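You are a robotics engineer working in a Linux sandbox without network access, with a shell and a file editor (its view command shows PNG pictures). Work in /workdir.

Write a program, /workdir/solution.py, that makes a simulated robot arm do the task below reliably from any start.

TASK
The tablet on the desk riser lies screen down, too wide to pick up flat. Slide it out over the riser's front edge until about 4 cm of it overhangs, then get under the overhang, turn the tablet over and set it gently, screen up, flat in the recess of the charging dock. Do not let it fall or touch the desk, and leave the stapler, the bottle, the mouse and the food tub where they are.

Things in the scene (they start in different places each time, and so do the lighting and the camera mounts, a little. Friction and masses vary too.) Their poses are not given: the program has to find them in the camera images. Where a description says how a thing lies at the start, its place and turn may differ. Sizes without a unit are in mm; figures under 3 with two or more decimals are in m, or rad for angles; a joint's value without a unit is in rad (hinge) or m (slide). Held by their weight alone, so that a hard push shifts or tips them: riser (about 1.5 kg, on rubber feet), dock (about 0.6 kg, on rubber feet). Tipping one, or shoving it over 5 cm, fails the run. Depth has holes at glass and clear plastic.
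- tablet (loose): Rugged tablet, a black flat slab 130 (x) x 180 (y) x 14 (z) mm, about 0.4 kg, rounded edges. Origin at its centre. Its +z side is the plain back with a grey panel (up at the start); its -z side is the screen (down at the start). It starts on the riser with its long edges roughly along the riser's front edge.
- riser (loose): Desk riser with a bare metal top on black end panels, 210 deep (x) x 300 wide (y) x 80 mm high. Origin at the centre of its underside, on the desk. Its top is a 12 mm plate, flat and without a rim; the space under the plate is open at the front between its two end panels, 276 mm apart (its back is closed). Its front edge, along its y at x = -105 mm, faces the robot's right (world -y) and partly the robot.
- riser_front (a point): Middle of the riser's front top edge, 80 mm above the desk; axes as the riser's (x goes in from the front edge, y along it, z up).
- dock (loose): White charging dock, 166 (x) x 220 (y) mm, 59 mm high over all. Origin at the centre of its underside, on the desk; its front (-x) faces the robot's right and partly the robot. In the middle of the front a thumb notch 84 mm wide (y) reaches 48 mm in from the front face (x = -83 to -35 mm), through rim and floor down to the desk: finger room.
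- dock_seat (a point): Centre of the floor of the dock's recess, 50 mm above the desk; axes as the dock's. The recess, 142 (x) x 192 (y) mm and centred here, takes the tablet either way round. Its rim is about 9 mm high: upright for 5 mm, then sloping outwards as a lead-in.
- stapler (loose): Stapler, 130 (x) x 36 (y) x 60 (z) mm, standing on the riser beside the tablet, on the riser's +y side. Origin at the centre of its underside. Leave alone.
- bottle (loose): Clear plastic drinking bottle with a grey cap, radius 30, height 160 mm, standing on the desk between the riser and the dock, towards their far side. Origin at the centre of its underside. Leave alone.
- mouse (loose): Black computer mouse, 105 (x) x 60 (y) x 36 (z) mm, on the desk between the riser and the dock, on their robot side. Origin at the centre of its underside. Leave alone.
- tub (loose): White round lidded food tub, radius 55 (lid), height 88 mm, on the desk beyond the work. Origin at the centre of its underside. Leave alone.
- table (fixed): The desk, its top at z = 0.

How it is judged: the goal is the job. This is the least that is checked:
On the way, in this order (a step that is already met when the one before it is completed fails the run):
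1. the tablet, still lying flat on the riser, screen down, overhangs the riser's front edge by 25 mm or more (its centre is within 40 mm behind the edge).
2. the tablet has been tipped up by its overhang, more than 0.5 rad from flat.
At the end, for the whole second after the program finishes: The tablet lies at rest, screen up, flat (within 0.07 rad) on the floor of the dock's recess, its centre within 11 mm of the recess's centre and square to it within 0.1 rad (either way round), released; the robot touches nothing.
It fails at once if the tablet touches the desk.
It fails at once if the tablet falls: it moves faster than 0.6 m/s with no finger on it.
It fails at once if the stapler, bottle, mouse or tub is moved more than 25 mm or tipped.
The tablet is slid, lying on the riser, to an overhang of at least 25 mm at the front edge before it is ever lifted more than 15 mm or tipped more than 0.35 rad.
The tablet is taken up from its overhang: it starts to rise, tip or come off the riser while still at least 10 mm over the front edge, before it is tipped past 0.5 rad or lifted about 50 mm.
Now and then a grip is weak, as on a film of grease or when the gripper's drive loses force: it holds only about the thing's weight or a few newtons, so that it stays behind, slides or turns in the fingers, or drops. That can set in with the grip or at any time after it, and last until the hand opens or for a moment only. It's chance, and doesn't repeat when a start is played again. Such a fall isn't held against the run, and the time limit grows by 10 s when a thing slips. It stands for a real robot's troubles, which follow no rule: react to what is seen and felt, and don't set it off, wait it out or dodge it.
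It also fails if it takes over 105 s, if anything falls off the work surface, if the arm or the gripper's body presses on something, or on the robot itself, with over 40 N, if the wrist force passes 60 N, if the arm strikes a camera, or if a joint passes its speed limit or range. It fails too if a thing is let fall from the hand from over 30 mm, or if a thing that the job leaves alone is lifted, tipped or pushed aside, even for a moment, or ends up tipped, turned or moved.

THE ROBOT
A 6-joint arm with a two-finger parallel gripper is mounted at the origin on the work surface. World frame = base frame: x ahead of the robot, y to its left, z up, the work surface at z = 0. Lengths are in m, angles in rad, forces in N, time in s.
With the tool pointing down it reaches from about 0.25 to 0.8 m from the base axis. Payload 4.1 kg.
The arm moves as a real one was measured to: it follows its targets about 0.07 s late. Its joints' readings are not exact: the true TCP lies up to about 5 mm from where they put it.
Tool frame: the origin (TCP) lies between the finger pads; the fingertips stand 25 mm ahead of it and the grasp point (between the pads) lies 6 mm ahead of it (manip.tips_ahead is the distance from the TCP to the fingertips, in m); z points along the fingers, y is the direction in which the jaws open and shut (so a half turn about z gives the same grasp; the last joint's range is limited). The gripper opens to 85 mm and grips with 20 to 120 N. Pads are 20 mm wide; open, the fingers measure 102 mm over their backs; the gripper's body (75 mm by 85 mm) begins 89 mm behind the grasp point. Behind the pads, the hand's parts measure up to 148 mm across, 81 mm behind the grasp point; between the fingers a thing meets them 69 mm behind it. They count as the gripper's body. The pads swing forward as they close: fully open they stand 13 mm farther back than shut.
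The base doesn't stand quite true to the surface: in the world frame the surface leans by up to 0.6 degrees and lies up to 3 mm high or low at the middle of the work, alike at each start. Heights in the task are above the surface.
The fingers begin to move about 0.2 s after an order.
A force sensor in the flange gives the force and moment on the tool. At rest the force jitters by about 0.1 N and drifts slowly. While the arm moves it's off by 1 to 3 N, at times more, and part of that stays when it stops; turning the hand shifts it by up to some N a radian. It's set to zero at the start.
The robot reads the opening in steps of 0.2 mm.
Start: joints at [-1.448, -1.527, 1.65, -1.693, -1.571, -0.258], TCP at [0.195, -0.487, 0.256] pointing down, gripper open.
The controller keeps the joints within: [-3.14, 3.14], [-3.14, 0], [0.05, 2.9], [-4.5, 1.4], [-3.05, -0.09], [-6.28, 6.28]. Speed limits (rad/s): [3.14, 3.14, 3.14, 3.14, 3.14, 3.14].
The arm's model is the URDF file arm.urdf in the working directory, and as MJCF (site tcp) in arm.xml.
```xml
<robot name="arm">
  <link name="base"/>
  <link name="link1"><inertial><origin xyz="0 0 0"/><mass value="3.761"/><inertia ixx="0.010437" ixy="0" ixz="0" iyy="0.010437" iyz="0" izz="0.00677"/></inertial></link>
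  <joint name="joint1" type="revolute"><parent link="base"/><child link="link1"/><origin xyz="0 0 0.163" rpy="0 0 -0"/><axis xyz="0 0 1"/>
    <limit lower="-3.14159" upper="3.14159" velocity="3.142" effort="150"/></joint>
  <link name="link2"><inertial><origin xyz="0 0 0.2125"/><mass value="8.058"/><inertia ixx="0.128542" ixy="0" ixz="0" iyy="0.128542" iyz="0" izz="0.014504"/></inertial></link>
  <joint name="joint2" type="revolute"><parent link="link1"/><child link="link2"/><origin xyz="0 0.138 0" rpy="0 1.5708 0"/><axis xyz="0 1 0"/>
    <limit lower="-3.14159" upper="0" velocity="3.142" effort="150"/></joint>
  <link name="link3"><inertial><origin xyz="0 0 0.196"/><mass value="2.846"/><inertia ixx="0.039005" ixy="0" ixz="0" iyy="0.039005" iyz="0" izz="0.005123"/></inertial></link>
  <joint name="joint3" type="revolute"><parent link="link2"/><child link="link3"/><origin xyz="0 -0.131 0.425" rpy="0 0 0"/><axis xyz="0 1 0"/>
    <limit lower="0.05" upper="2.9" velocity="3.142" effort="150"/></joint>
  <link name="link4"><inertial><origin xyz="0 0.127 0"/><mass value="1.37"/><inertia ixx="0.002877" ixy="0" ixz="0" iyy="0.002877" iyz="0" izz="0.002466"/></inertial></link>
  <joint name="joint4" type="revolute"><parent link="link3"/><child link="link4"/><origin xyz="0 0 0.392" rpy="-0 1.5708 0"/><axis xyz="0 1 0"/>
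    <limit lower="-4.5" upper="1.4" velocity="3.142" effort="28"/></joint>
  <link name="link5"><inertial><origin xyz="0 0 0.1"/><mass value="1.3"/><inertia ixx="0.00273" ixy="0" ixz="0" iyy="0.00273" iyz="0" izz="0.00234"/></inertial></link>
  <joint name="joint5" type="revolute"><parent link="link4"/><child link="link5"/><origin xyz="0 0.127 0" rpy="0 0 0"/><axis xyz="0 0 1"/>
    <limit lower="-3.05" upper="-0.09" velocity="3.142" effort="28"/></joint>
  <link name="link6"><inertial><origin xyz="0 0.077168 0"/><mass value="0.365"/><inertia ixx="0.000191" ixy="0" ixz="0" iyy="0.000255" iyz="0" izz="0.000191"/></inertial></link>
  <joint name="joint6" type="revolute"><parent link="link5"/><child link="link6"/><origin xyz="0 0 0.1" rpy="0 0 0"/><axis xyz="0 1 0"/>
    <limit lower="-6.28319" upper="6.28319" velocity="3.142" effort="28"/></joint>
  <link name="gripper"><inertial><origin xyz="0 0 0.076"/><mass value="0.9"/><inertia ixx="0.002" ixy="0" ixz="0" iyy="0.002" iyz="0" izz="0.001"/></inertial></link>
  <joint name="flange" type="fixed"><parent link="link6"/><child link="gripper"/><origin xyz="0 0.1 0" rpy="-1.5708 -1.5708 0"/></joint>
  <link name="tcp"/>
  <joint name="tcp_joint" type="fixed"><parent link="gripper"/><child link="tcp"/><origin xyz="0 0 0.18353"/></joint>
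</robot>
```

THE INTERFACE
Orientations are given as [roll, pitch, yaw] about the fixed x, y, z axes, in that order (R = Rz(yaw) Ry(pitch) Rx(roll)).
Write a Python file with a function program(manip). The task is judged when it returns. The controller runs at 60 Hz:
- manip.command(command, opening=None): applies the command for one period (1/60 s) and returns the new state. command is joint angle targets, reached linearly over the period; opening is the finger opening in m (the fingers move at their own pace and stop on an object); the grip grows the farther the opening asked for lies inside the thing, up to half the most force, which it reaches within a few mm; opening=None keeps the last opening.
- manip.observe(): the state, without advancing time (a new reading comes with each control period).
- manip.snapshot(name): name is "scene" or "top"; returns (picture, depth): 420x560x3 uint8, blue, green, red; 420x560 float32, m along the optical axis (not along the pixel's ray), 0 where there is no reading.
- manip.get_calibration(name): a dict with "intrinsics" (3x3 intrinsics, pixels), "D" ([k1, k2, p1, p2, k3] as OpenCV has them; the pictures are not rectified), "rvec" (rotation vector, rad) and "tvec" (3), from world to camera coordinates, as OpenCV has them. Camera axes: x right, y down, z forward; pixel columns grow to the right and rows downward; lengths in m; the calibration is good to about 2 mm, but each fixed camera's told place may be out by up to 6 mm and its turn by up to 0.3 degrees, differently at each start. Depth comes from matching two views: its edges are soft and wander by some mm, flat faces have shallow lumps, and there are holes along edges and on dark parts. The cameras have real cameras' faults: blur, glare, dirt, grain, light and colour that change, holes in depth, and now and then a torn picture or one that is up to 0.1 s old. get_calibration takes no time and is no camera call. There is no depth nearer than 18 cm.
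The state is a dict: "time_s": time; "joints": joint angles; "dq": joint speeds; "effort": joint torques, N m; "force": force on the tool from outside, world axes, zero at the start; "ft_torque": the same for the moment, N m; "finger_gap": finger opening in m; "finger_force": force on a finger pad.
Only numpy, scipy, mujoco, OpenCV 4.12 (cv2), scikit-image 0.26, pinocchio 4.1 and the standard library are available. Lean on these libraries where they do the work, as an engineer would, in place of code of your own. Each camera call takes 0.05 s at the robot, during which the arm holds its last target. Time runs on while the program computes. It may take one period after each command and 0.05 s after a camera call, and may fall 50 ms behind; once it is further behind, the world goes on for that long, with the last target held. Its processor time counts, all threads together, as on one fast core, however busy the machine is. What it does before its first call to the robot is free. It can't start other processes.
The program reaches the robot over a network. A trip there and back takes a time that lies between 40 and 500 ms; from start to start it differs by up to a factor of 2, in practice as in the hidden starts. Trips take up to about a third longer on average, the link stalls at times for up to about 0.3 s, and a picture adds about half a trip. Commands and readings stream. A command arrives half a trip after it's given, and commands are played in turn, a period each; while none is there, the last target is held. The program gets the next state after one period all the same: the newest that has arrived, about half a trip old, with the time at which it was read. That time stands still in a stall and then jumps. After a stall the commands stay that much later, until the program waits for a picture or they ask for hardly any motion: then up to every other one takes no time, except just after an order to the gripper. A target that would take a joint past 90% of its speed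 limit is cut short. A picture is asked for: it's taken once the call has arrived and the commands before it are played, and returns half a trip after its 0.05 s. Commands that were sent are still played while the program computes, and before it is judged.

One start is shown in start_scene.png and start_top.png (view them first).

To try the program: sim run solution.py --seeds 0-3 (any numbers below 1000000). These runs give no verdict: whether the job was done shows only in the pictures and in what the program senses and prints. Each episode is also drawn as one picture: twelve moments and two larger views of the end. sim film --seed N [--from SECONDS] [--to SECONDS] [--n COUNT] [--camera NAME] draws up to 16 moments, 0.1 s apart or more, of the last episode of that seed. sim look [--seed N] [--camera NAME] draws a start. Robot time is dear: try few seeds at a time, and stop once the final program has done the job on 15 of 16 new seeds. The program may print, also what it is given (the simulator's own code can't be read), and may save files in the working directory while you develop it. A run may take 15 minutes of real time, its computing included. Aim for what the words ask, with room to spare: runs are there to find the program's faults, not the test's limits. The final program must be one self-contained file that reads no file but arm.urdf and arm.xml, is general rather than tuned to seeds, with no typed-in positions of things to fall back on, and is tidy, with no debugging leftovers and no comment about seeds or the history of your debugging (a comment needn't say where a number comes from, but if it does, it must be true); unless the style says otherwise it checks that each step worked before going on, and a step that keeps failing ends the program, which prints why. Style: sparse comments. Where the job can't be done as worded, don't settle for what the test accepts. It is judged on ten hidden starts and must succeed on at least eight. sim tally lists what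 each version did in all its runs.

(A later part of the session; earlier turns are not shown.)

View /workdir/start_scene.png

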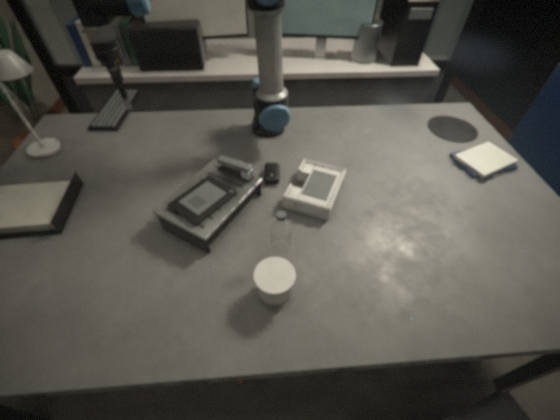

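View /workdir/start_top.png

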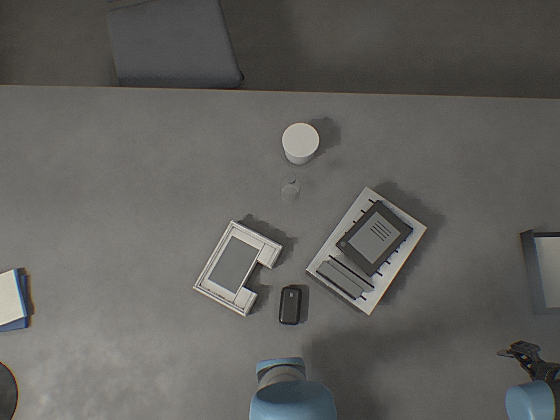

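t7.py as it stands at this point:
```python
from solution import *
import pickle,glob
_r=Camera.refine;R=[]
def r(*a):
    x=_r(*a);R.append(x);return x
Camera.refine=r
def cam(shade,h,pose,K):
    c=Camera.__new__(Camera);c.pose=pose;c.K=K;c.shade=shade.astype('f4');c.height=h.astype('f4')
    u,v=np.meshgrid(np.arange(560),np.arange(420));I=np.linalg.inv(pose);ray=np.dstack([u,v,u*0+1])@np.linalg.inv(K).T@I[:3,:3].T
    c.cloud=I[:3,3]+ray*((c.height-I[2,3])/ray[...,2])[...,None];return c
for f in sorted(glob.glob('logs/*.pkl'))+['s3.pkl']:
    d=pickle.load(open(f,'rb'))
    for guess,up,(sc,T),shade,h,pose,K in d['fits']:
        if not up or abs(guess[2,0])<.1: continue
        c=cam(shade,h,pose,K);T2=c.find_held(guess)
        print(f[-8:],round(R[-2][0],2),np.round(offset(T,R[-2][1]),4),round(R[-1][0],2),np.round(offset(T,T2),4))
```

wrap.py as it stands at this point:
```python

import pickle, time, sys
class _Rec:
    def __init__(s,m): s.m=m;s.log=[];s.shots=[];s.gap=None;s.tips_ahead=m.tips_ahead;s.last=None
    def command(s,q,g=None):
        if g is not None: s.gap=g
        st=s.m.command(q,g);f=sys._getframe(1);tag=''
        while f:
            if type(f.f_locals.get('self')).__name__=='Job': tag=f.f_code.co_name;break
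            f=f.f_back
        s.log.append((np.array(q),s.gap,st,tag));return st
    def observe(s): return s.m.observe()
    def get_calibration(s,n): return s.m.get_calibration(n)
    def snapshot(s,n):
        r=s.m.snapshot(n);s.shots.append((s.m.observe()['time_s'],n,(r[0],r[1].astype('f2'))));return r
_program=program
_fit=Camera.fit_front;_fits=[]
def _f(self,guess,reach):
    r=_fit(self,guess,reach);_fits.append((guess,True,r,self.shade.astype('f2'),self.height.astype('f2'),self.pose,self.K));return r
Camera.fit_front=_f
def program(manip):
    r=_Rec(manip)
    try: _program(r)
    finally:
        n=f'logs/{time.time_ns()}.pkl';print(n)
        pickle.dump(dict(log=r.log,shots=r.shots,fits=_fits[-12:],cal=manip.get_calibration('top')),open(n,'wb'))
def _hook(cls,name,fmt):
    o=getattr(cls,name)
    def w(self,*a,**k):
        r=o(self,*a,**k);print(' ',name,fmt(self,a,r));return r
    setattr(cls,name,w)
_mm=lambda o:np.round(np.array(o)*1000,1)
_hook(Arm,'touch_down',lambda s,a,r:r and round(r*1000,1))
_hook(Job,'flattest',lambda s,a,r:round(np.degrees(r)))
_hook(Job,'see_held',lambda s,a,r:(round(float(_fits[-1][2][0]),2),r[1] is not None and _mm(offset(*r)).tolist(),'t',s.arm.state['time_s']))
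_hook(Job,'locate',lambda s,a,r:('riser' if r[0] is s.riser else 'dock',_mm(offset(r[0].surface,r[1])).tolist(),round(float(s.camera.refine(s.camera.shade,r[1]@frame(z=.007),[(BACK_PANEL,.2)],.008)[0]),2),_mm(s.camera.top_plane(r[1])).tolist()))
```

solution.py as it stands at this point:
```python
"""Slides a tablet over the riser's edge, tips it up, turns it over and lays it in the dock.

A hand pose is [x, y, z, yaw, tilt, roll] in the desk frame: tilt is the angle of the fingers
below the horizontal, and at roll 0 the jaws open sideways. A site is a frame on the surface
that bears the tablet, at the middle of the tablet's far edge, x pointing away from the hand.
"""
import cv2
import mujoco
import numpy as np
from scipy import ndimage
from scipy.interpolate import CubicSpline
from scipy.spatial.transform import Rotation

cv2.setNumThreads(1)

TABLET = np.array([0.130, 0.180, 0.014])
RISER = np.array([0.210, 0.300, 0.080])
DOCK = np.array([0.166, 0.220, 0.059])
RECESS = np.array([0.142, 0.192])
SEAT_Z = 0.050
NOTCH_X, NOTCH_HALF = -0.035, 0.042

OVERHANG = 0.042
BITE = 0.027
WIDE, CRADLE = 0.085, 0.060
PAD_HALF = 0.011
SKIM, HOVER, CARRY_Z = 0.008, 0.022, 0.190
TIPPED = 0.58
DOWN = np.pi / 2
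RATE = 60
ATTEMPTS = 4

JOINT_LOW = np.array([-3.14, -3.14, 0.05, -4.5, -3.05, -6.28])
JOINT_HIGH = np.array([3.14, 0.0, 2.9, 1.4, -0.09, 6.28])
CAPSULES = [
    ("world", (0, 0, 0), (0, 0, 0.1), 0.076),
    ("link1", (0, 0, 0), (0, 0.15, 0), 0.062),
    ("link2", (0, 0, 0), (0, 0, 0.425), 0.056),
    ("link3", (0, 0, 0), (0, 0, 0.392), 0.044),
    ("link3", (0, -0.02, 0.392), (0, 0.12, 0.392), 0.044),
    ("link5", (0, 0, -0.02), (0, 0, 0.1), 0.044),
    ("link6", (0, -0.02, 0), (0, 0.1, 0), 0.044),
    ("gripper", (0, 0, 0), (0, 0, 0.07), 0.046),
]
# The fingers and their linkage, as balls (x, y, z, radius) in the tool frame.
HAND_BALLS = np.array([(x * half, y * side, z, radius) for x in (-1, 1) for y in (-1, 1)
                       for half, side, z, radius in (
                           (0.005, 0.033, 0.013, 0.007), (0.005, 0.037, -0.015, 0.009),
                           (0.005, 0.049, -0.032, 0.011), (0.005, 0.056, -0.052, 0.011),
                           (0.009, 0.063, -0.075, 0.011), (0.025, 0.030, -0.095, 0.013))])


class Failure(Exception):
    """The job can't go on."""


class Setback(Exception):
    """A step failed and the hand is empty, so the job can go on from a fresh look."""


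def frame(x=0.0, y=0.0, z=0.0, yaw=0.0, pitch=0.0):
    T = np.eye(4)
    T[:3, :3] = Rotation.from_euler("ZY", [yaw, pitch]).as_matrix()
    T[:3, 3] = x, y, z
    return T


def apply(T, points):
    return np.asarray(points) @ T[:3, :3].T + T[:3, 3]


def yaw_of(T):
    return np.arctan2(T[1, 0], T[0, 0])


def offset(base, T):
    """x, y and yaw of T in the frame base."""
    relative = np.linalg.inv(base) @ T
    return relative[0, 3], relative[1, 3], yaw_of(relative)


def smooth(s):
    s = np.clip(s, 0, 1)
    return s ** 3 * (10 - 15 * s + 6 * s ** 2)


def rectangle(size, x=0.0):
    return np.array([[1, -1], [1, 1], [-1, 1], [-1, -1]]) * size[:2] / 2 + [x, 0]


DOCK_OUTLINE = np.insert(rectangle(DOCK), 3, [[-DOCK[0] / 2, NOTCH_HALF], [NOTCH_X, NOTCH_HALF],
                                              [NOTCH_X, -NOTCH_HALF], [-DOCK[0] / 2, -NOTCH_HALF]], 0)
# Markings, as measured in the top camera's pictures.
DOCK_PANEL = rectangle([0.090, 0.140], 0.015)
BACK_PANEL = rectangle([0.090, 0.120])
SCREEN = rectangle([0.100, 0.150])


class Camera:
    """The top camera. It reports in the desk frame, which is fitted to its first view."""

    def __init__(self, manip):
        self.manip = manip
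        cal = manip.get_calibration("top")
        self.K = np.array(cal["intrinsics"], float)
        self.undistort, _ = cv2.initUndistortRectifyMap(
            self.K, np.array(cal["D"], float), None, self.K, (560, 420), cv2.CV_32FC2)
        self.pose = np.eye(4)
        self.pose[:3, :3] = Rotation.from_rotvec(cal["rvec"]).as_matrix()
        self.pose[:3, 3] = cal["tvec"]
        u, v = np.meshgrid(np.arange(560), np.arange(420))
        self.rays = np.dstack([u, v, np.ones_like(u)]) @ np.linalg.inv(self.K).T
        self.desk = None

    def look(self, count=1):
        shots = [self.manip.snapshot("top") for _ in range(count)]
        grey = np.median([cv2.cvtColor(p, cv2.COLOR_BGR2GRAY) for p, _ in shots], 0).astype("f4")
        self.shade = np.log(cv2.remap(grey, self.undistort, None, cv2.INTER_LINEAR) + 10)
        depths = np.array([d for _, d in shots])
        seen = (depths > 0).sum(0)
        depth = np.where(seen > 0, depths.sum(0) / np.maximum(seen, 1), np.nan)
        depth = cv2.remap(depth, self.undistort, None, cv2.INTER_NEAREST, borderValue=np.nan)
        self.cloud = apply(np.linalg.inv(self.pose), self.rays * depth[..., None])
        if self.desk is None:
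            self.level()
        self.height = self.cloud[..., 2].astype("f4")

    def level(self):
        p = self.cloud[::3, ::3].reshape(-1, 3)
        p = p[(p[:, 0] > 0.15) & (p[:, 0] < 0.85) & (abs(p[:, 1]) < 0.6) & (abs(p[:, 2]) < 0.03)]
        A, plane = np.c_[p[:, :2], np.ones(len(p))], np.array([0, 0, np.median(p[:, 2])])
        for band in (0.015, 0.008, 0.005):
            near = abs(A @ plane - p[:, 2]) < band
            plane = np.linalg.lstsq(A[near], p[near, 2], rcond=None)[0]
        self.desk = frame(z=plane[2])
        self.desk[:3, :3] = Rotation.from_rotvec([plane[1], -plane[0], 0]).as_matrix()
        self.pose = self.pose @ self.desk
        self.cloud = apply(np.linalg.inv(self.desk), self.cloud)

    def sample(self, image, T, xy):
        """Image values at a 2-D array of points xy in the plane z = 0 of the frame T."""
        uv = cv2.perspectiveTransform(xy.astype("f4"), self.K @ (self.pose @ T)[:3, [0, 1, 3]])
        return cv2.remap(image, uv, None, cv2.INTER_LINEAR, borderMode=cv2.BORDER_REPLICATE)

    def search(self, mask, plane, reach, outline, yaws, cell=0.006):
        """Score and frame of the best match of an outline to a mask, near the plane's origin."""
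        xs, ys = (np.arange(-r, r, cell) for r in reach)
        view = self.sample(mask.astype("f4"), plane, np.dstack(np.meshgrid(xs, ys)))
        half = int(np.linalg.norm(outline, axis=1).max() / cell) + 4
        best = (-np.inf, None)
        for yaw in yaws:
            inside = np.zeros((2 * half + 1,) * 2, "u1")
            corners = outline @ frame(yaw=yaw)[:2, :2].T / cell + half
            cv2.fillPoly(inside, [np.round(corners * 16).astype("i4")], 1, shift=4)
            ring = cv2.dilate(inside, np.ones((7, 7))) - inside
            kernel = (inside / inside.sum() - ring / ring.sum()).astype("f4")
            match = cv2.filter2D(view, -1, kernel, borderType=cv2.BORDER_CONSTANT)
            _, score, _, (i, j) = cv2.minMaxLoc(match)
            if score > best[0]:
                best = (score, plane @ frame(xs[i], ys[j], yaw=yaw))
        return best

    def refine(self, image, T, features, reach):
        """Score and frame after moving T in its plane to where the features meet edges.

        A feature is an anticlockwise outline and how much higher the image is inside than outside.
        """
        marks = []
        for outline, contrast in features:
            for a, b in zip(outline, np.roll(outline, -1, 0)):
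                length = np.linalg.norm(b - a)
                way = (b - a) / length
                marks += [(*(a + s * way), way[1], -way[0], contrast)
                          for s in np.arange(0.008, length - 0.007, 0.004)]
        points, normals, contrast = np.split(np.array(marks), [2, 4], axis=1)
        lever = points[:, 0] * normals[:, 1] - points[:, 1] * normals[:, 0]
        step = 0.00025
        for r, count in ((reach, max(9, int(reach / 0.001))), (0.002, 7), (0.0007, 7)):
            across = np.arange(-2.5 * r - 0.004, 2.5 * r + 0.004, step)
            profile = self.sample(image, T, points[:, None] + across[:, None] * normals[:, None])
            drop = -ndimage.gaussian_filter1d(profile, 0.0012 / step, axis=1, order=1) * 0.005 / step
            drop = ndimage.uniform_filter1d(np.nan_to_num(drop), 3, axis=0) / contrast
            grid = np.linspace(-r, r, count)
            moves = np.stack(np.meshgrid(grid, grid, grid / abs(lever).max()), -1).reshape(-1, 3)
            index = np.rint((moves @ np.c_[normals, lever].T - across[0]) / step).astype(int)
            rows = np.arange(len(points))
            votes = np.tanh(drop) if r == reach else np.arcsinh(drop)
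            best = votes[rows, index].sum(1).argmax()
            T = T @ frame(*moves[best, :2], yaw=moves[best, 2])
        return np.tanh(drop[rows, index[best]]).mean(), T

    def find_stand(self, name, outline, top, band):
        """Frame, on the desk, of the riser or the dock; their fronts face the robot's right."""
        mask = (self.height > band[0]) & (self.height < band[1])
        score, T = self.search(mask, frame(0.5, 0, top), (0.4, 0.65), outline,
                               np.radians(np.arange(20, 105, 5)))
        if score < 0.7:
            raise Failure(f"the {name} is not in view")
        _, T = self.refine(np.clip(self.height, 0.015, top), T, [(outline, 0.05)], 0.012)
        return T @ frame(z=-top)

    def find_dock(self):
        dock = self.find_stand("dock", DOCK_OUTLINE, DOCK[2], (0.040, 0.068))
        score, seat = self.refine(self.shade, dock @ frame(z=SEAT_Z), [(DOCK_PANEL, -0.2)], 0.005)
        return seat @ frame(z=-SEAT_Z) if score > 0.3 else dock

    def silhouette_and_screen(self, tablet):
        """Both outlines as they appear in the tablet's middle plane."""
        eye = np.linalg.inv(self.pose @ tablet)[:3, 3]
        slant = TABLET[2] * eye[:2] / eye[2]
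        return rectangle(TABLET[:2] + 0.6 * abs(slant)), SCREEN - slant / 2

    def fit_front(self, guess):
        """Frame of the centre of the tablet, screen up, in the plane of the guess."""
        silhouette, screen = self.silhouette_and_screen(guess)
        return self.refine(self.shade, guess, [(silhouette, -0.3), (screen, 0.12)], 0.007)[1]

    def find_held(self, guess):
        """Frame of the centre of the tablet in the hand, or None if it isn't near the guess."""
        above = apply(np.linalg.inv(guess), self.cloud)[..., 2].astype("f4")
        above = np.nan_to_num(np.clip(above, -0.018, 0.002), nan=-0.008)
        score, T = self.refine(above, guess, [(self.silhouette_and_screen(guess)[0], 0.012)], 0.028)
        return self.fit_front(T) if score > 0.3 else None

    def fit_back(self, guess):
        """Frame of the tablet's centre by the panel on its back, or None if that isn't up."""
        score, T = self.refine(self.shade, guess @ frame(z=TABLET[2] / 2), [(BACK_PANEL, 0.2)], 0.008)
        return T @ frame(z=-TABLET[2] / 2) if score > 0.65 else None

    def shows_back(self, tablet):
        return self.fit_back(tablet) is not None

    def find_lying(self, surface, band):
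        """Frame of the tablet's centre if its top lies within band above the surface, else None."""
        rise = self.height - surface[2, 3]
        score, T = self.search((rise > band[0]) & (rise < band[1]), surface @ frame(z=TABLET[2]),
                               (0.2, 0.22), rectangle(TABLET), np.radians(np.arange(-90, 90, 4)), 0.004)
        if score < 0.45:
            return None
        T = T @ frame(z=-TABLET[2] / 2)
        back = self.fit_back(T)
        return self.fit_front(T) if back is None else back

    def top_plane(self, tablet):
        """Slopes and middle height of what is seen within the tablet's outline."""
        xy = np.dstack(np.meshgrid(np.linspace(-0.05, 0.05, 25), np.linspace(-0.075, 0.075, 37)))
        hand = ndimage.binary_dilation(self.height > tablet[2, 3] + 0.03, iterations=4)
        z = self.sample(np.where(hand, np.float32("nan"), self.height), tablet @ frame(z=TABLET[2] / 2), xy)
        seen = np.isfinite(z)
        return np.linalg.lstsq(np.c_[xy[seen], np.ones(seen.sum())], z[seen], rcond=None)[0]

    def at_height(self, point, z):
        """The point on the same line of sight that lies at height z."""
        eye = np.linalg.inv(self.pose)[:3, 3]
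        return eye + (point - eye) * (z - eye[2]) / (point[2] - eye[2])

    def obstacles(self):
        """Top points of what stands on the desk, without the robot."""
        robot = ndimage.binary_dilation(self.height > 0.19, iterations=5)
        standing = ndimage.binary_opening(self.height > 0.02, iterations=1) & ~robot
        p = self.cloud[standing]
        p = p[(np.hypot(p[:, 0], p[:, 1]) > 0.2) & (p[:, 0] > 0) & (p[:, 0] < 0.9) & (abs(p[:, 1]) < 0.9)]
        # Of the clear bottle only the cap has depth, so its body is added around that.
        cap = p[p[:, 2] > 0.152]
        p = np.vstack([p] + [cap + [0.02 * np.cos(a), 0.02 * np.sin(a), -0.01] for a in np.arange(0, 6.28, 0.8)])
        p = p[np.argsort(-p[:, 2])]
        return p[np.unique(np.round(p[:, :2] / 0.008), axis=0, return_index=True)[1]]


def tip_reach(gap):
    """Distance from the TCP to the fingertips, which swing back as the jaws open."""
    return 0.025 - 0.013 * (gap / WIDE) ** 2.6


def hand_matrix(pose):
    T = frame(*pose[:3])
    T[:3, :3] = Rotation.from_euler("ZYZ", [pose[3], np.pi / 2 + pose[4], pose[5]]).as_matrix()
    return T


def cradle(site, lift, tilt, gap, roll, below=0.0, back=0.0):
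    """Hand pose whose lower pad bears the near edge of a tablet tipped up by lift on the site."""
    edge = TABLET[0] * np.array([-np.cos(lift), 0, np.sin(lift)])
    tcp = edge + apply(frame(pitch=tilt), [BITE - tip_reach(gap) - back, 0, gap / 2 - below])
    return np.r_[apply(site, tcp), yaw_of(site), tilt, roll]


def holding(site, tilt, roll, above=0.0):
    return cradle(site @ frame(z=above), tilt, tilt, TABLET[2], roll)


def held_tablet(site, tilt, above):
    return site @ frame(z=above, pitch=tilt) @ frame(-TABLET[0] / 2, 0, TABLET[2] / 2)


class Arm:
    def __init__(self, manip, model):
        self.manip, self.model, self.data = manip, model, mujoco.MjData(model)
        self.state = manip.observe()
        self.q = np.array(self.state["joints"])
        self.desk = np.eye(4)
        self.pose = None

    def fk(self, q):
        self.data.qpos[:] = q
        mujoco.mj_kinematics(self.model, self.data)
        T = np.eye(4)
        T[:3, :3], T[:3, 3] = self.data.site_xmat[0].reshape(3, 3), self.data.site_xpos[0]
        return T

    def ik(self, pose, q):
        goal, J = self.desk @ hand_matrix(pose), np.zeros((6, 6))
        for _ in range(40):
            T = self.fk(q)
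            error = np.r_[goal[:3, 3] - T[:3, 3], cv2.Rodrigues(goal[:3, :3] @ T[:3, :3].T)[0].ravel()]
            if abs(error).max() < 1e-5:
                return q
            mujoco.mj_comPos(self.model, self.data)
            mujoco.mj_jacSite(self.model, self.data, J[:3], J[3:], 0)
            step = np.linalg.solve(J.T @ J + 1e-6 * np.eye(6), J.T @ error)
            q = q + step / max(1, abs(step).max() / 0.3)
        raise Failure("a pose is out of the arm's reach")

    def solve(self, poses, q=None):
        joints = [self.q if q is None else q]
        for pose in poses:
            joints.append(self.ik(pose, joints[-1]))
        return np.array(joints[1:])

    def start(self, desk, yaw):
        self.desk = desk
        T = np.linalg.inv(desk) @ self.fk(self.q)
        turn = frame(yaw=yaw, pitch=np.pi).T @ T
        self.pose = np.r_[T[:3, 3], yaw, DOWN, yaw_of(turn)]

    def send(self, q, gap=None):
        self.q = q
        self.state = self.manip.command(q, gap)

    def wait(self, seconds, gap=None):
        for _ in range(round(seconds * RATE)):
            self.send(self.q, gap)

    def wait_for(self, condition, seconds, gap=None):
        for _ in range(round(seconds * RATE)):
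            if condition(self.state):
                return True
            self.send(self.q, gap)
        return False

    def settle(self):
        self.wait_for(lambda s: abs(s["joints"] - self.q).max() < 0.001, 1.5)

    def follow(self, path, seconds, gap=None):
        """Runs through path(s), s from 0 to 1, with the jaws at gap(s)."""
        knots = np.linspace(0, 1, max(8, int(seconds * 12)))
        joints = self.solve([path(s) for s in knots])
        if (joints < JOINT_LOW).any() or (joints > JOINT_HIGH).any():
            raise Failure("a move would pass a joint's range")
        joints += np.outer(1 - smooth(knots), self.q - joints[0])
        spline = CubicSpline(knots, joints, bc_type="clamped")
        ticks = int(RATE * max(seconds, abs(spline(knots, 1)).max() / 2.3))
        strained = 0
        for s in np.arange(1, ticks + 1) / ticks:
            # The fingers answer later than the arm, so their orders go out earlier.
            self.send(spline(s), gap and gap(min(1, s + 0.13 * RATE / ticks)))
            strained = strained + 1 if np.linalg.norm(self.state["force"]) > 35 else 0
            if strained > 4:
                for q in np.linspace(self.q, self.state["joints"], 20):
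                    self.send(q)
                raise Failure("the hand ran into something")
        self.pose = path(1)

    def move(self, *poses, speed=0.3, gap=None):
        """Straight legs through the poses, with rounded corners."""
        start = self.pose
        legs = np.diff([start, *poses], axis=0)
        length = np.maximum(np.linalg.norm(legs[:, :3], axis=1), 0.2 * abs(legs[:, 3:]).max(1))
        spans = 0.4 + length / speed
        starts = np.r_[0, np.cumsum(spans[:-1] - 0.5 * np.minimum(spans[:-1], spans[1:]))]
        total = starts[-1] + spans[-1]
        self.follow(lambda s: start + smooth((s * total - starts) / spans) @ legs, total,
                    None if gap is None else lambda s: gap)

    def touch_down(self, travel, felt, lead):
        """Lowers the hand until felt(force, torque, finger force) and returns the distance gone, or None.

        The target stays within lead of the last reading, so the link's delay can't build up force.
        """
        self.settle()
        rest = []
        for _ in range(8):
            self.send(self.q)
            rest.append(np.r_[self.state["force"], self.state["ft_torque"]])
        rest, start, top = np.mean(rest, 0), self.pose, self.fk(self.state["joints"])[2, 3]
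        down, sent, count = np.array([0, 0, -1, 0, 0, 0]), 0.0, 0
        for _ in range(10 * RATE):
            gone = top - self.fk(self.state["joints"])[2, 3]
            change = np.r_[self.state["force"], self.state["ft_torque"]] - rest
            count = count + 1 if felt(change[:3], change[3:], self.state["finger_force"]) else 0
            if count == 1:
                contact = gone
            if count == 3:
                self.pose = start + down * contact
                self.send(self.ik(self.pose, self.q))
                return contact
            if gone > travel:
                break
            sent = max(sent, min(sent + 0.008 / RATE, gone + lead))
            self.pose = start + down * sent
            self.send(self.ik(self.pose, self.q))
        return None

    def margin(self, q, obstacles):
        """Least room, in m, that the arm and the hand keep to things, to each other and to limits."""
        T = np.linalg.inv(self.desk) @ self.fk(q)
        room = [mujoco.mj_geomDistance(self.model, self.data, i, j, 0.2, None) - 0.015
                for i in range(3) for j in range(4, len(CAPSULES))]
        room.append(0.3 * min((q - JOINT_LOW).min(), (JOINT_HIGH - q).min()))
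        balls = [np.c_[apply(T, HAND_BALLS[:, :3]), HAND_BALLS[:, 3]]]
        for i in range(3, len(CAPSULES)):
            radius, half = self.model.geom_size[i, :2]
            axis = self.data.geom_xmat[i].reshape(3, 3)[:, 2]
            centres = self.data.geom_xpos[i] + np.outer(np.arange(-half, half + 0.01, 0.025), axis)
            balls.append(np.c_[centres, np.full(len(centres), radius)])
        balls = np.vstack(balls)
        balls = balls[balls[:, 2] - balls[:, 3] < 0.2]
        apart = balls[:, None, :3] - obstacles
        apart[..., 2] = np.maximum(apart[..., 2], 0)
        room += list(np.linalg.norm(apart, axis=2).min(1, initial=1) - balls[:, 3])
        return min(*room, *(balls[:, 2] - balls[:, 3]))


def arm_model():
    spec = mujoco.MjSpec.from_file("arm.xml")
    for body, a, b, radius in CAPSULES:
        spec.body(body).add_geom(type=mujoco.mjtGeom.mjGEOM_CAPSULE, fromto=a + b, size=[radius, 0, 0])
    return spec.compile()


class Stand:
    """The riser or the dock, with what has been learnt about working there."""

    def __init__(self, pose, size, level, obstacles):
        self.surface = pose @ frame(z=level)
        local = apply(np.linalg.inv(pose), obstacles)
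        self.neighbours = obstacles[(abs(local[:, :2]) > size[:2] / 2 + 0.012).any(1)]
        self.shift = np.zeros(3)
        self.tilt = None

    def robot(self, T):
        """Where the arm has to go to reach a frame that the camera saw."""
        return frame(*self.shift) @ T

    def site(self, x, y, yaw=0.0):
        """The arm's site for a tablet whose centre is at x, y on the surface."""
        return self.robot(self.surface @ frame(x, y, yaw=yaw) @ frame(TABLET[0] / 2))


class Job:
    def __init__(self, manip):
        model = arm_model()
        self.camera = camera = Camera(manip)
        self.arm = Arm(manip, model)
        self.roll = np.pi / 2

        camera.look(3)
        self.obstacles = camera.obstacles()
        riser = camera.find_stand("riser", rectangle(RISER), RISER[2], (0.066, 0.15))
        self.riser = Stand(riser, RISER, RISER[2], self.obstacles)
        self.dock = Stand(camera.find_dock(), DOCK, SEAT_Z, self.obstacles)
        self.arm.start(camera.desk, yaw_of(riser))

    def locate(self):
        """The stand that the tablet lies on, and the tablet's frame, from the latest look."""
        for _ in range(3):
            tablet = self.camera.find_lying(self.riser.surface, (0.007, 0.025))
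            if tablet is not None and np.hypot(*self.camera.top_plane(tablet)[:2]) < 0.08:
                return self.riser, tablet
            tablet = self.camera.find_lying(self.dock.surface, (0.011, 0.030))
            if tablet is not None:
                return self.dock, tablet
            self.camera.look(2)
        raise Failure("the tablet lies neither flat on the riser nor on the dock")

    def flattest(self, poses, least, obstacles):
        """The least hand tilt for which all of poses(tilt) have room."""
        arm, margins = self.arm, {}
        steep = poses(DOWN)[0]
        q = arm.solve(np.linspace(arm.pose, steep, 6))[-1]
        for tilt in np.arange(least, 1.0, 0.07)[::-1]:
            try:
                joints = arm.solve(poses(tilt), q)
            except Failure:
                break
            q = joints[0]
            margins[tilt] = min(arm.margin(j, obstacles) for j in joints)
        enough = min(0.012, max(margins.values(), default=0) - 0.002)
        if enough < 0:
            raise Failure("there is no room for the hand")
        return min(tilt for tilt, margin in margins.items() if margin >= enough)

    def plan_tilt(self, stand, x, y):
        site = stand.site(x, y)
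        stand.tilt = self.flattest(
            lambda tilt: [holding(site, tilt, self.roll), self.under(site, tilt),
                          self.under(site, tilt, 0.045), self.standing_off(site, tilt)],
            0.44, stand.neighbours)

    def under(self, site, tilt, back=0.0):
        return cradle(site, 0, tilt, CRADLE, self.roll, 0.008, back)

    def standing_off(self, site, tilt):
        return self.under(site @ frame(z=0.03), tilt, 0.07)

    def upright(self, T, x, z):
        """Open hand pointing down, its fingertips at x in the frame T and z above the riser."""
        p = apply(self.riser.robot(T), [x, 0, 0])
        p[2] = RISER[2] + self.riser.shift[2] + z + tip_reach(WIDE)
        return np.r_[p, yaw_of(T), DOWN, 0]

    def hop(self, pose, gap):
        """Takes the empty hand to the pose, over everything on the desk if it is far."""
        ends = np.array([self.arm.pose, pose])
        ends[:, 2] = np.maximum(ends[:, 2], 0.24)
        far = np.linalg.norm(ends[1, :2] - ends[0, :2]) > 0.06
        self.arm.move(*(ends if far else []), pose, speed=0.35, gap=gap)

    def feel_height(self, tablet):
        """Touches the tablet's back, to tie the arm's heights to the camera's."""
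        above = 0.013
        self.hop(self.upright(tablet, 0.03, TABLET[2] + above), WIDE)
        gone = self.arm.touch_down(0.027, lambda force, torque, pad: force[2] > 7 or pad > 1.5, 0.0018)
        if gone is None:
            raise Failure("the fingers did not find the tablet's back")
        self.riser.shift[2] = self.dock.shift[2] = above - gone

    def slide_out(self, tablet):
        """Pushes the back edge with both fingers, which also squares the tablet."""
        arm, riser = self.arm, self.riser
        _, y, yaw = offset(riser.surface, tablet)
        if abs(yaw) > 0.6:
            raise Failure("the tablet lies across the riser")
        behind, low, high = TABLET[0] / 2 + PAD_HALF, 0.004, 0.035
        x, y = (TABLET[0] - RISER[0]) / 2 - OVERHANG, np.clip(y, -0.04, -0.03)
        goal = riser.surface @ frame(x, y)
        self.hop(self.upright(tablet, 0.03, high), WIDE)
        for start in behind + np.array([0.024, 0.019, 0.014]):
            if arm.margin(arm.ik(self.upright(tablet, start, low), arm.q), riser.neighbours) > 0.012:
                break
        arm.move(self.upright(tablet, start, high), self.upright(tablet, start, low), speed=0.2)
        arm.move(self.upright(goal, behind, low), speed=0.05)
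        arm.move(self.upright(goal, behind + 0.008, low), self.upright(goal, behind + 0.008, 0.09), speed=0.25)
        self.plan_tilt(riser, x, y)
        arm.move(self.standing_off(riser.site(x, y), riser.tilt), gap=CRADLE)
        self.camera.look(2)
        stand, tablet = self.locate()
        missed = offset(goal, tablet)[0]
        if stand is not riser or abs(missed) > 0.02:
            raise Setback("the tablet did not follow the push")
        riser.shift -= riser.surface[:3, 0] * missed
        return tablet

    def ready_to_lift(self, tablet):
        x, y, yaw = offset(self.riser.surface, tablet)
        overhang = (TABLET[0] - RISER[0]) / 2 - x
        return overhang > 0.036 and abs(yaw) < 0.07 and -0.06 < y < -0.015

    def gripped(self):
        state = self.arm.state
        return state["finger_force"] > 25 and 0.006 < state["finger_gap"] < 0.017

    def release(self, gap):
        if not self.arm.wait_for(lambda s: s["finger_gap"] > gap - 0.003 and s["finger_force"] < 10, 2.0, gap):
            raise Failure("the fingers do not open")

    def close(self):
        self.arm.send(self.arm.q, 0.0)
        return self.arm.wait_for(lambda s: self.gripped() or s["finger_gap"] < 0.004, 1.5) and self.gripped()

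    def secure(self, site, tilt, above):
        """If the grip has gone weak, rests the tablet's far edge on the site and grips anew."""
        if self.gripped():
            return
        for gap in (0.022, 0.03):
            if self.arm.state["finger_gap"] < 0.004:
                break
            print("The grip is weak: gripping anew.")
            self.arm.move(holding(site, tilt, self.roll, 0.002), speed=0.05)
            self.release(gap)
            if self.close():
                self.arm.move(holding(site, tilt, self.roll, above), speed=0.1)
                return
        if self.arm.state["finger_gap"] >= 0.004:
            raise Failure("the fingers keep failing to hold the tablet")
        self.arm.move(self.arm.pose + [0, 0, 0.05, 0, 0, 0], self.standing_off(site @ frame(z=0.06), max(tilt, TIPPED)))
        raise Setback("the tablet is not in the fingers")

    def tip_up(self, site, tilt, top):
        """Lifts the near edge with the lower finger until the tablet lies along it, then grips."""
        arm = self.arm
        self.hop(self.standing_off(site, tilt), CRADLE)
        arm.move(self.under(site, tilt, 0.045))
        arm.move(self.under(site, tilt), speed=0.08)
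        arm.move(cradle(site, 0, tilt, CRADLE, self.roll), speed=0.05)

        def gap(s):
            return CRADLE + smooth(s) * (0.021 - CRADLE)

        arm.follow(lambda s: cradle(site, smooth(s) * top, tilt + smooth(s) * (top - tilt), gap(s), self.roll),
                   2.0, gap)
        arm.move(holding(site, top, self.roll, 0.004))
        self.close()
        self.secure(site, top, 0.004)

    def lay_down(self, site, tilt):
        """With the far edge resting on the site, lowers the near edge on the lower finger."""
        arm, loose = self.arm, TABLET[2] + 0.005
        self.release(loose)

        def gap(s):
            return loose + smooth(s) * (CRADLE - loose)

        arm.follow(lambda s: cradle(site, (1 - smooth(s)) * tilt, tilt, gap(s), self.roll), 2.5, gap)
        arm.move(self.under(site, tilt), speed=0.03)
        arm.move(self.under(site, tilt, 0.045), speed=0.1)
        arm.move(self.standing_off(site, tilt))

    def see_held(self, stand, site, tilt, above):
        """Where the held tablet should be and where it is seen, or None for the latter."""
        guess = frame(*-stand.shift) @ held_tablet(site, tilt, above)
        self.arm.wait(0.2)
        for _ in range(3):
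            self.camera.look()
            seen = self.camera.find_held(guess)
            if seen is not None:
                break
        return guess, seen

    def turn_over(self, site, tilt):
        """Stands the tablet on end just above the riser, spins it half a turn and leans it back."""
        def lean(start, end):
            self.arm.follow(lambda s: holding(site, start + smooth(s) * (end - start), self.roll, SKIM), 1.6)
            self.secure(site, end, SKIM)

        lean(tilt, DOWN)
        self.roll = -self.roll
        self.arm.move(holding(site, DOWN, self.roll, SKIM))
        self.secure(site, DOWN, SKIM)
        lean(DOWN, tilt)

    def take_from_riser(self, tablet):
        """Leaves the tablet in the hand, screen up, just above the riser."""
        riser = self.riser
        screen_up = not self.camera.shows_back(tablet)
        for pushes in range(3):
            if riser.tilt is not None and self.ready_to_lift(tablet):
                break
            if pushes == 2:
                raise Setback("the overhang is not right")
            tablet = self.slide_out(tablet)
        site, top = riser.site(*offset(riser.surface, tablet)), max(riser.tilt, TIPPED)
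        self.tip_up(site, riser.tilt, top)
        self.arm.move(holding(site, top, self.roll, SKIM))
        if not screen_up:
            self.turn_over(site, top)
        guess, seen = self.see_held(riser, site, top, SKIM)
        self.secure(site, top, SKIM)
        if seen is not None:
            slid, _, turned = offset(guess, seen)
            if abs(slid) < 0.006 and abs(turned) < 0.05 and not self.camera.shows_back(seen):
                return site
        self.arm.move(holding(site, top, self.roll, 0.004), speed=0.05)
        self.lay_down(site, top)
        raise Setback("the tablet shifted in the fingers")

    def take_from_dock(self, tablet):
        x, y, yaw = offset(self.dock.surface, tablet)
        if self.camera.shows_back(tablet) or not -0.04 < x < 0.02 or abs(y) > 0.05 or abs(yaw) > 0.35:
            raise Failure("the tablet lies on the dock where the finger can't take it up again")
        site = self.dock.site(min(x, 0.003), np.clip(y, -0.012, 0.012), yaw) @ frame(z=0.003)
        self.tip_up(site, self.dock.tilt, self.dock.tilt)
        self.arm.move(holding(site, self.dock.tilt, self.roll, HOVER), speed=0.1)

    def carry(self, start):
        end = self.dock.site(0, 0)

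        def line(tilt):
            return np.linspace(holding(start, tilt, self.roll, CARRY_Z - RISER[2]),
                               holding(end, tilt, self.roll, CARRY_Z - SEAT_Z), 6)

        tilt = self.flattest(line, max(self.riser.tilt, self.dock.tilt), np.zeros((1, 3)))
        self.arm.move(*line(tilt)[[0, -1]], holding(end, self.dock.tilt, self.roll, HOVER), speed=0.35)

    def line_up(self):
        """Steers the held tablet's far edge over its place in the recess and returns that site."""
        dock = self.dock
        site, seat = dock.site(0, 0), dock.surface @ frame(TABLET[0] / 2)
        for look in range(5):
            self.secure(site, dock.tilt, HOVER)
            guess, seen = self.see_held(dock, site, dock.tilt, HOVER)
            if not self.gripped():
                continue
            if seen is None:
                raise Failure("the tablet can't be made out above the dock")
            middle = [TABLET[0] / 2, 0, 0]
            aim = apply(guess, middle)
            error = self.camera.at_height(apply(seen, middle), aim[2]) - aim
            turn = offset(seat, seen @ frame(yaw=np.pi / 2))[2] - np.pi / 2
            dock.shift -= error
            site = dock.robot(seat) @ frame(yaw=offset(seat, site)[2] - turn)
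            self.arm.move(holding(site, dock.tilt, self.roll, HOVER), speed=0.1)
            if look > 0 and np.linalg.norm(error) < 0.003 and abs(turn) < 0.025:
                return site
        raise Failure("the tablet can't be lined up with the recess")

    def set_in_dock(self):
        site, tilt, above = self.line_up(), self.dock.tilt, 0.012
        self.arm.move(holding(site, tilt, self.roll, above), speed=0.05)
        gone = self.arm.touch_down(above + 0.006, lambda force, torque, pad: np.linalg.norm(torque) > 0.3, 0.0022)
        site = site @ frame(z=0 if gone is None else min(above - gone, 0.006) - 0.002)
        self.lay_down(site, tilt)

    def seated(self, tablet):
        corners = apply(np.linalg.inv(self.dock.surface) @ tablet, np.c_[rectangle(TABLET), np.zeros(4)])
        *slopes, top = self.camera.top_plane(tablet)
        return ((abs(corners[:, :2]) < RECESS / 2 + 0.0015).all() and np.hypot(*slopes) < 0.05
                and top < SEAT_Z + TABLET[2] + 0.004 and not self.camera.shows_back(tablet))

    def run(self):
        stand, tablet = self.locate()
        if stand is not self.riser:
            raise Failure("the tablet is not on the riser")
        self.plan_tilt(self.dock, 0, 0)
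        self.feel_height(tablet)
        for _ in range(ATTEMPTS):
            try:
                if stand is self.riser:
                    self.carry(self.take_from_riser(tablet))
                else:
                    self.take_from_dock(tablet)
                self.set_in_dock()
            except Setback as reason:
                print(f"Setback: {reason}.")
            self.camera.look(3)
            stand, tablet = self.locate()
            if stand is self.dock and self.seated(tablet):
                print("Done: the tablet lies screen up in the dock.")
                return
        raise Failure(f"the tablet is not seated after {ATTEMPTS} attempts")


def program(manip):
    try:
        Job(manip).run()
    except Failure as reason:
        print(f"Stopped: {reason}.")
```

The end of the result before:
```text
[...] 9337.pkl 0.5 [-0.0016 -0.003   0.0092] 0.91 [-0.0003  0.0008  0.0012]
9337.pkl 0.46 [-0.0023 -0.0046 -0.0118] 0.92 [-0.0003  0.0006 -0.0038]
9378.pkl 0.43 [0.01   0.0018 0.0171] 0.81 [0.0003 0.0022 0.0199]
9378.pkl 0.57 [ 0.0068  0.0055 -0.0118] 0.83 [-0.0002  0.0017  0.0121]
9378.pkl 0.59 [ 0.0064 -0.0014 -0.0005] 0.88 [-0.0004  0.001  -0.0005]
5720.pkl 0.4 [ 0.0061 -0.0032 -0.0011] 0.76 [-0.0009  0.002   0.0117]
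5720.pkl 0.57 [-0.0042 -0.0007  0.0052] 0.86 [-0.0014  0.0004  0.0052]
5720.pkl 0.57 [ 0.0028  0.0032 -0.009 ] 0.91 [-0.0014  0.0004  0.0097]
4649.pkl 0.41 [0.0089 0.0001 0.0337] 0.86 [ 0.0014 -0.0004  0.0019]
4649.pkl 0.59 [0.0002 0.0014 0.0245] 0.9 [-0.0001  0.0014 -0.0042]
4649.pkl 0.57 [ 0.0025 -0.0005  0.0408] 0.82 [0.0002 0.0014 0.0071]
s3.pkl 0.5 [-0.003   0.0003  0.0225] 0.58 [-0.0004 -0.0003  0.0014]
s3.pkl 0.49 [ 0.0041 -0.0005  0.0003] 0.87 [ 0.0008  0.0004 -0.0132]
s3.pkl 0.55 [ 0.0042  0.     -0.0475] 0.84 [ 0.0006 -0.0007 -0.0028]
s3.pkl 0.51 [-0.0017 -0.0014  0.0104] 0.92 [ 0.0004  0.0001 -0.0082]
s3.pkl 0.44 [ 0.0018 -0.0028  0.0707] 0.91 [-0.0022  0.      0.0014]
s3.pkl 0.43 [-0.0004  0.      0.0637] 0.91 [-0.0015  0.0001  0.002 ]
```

```bash
cd /workdir; python3 - <<'E'
s=open('solution.py').read()
def rep(a,b):
    global s
    assert s.count(a)==1,(s.count(a),a);s=s.replace(a,b)
a=s.index("    def refine");b=s.index("    def find_stand")
s=s[:a]+'''    def refine(self, T, features, reach):
        """Score and frame after moving T in its plane to where the features meet edges.

        A feature is an image, an outline and how much higher the image is inside than outside.
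        """
        marks = [edge_marks(outline) for _, outline, _ in features]
        points, normals = np.hstack(marks)
        lever = points[:, 0] * normals[:, 1] - points[:, 1] * normals[:, 0]
        rows, step = np.arange(len(points)), 0.00025
        for r, count in ((reach, max(9, int(reach / 0.001))), (0.002, 7), (0.0007, 7)):
            across = np.arange(-2.5 * r - 0.004, 2.5 * r + 0.004, step)
            profile = np.vstack([self.sample(image, T, p[:, None] + across[:, None] * n[:, None]) / contrast
                                 for (image, _, contrast), (p, n) in zip(features, marks)])
            drop = -ndimage.gaussian_filter1d(profile, 0.0012 / step, axis=1, order=1) * 0.005 / step
            drop = ndimage.uniform_filter1d(np.nan_to_num(drop), 3, axis=0)
            grid = np.linspace(-r, r, count)
            moves = np.stack(np.meshgrid(grid, grid, grid / abs(lever).max()), -1).reshape(-1, 3)
            index = np.rint((moves @ np.c_[normals, lever].T - across[0]) / step).astype(int)
            votes = np.tanh(drop) if r == reach else np.arcsinh(drop)
            best = votes[rows, index].sum(1).argmax()
            T = T @ frame(*moves[best, :2], yaw=moves[best, 2])
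        return np.tanh(drop[rows, index[best]]).mean(), T

'''+s[b:]
rep('''DOCK_OUTLINE = np.insert''','''def edge_marks(outline):
    """Points along an anticlockwise outline, and the outward normals there."""
    marks = []
    for a, b in zip(outline, np.roll(outline, -1, 0)):
        length = np.linalg.norm(b - a)
        way = (b - a) / length
        marks += [(a + s * way, (way[1], -way[0])) for s in np.arange(0.008, length - 0.007, 0.004)]
    return np.array(marks).transpose(1, 0, 2)


DOCK_OUTLINE = np.insert''')
rep("self.refine(np.clip(self.height, 0.015, top), T, [(outline, 0.05)], 0.012)","self.refine(T, [(np.clip(self.height, 0.015, top), outline, 0.05)], 0.012)")
rep("self.refine(self.shade, dock @ frame(z=SEAT_Z), [(DOCK_PANEL, -0.2)]","self.refine(dock @ frame(z=SEAT_Z), [(self.shade, DOCK_PANEL, -0.2)]")
rep("self.refine(self.shade, guess @ frame(z=TABLET[2] / 2), [(BACK_PANEL, 0.2)]","self.refine(guess @ frame(z=TABLET[2] / 2), [(self.shade, BACK_PANEL, 0.2)]")
a=s.index("    def silhouette_and_screen");b=s.index("    def fit_back")
s=s[:a]+'''    def front_features(self, tablet):
        """The silhouette and the screen as they appear in the tablet's middle plane."""
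        eye = np.linalg.inv(self.pose @ tablet)[:3, 3]
        slant = TABLET[2] * eye[:2] / eye[2]
        return [(self.shade, rectangle(TABLET[:2] + 0.6 * abs(slant)), -0.3),
                (self.shade, SCREEN - slant / 2, 0.12)]

    def fit_front(self, guess, reach):
        return self.refine(guess, self.front_features(guess), reach)[1]

    def find_held(self, guess):
        """Frame of the centre of the tablet in the hand, or None if it isn't near the guess."""
        above = apply(np.linalg.inv(guess), self.cloud)[..., 2].astype("f4")
        above = np.nan_to_num(np.clip(above, -0.018, 0.004), nan=-0.008)
        features = self.front_features(guess)
        score, T = self.refine(guess, features + [(above, features[0][1], 0.006)], 0.028)
        return self.fit_front(T, 0.003) if score > 0.42 else None

'''+s[b:]
rep("self.fit_front(T) if back","self.fit_front(T, 0.007) if back")
open('solution.py','w').write(s)
s=open('wrap.py').read()
a=s.index("_fit=Camera");b=s.index("def program")
s=s[:a]+'''_fit=Camera.fit_front;_fits=[];_ref=Camera.refine;_sc=[]
def _r(*a):
    x=_ref(*a);_sc.append(round(float(x[0]),2));return x
Camera.refine=_r
def _f(self,guess,reach):
    r=_fit(self,guess,reach);_fits.append((guess,True,(_sc[-1],r),self.shade.astype('f2'),self.height.astype('f2'),self.pose,self.K));return r
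Camera.fit_front=_f
'''+s[b:]
s=s.replace("round(float(_fits[-1][2][0]),2),r[1] is","_sc[-2:],r[1] is").replace("round(float(s.camera.refine(s.camera.shade,r[1]@frame(z=.007),[(BACK_PANEL,.2)],.008)[0]),2)","_sc[-2:]")
open('wrap.py','w').write(s)
E
cat >> t7.py <<'E'
        print('     wrong guess',[(c.find_held(guess@frame(*o)),round(R[-1][0],2))[1] for o in((.06,0,0),(0,.06,0),(0,0,.08))])
E
python3 t7.py
```

```text
9337.pkl 0.6 [-0.0005 -0.0002  0.0119] 0.7 [-0.0002 -0.0002  0.0084]
     wrong guess [np.float32(0.21), np.float32(0.24), np.float32(0.16)]
9337.pkl 0.79 [-0.0007  0.0004  0.0083] 0.91 [-0.0003  0.0007 -0.0007]
     wrong guess [np.float32(0.35), np.float32(0.39), np.float32(0.39)]
9337.pkl 0.79 [-0.0009  0.0007 -0.0053] 0.92 [-0.0004  0.0007 -0.0025]
     wrong guess [np.float32(0.37), np.float32(0.38), np.float32(0.39)]
9378.pkl 0.71 [0.0004 0.0022 0.0223] 0.81 [0.0002 0.0021 0.0171]
     wrong guess [np.float32(0.23), np.float32(0.33), np.float32(0.21)]
9378.pkl 0.74 [-0.0001  0.0018  0.0135] 0.84 [-0.0001  0.0018  0.0125]
     wrong guess [np.float32(0.31), np.float32(0.4), np.float32(0.21)]
9378.pkl 0.75 [-0.0006  0.0009 -0.0057] 0.89 [-0.0003  0.0009 -0.0029]
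     wrong guess [np.float32(0.24), np.float32(0.38), np.float32(0.22)]
5720.pkl 0.61 [-0.0012  0.0021  0.0044] 0.77 [-0.0007  0.0021  0.0133]
     wrong guess [np.float32(0.22), np.float32(0.3), np.float32(0.11)]
5720.pkl 0.8 [-0.0017  0.0001  0.0056] 0.87 [-0.0014  0.0004  0.0027]
     wrong guess [np.float32(0.35), np.float32(0.54), np.float32(0.08)]
5720.pkl 0.78 [-0.0014  0.0008  0.008 ] 0.91 [-0.0014  0.0005  0.008 ]
     wrong guess [np.float32(0.31), np.float32(0.55), np.float32(0.11)]
4649.pkl 0.75 [ 0.0016 -0.0007 -0.0003] 0.87 [ 0.0016 -0.0003  0.0025]
     wrong guess [np.float32(0.31), np.float32(0.27), np.float32(0.2)]
4649.pkl 0.87 [-0.0003  0.0014  0.0027] 0.91 [-0.0002  0.0014  0.0003]
     wrong guess [np.float32(0.28), np.float32(0.39), np.float32(0.39)]
4649.pkl 0.79 [0.0002 0.0011 0.0078] 0.83 [0.0002 0.0013 0.0051]
     wrong guess [np.float32(0.2), np.float32(0.39), np.float32(0.18)]
s3.pkl 0.61 [-0.0007 -0.0004 -0.0001] 0.58 [-0.0004 -0.0004 -0.0001]
     wrong guess [np.float32(0.26), np.float32(0.15), np.float32(0.67)]
s3.pkl 0.79 [ 0.0012  0.0002 -0.0078] 0.88 [ 0.0011  0.0002 -0.0116]
     wrong guess [np.float32(0.36), np.float32(0.25), np.float32(0.12)]
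s3.pkl 0.82 [ 0.0004 -0.0004 -0.0001] 0.86 [ 0.0004 -0.0004 -0.0011]
     wrong guess [np.float32(0.35), np.float32(0.27), np.float32(0.1)]
s3.pkl 0.84 [ 0.0004 -0.     -0.0119] 0.93 [ 0.0004  0.0001 -0.0109]
     wrong guess [np.float32(0.28), np.float32(0.29), np.float32(0.11)]
s3.pkl 0.77 [-0.0018 -0.0004  0.0086] 0.91 [-0.0023 -0.0002 -0.0005]
     wrong guess [np.float32(0.27), np.float32(0.26), np.float32(0.11)]
s3.pkl 0.8 [-0.0016 -0.      0.0038] 0.91 [-0.0016 -0.0001  0.001 ]
     wrong guess [np.float32(0.35), np.float32(0.3), np.float32(0.11)]
```

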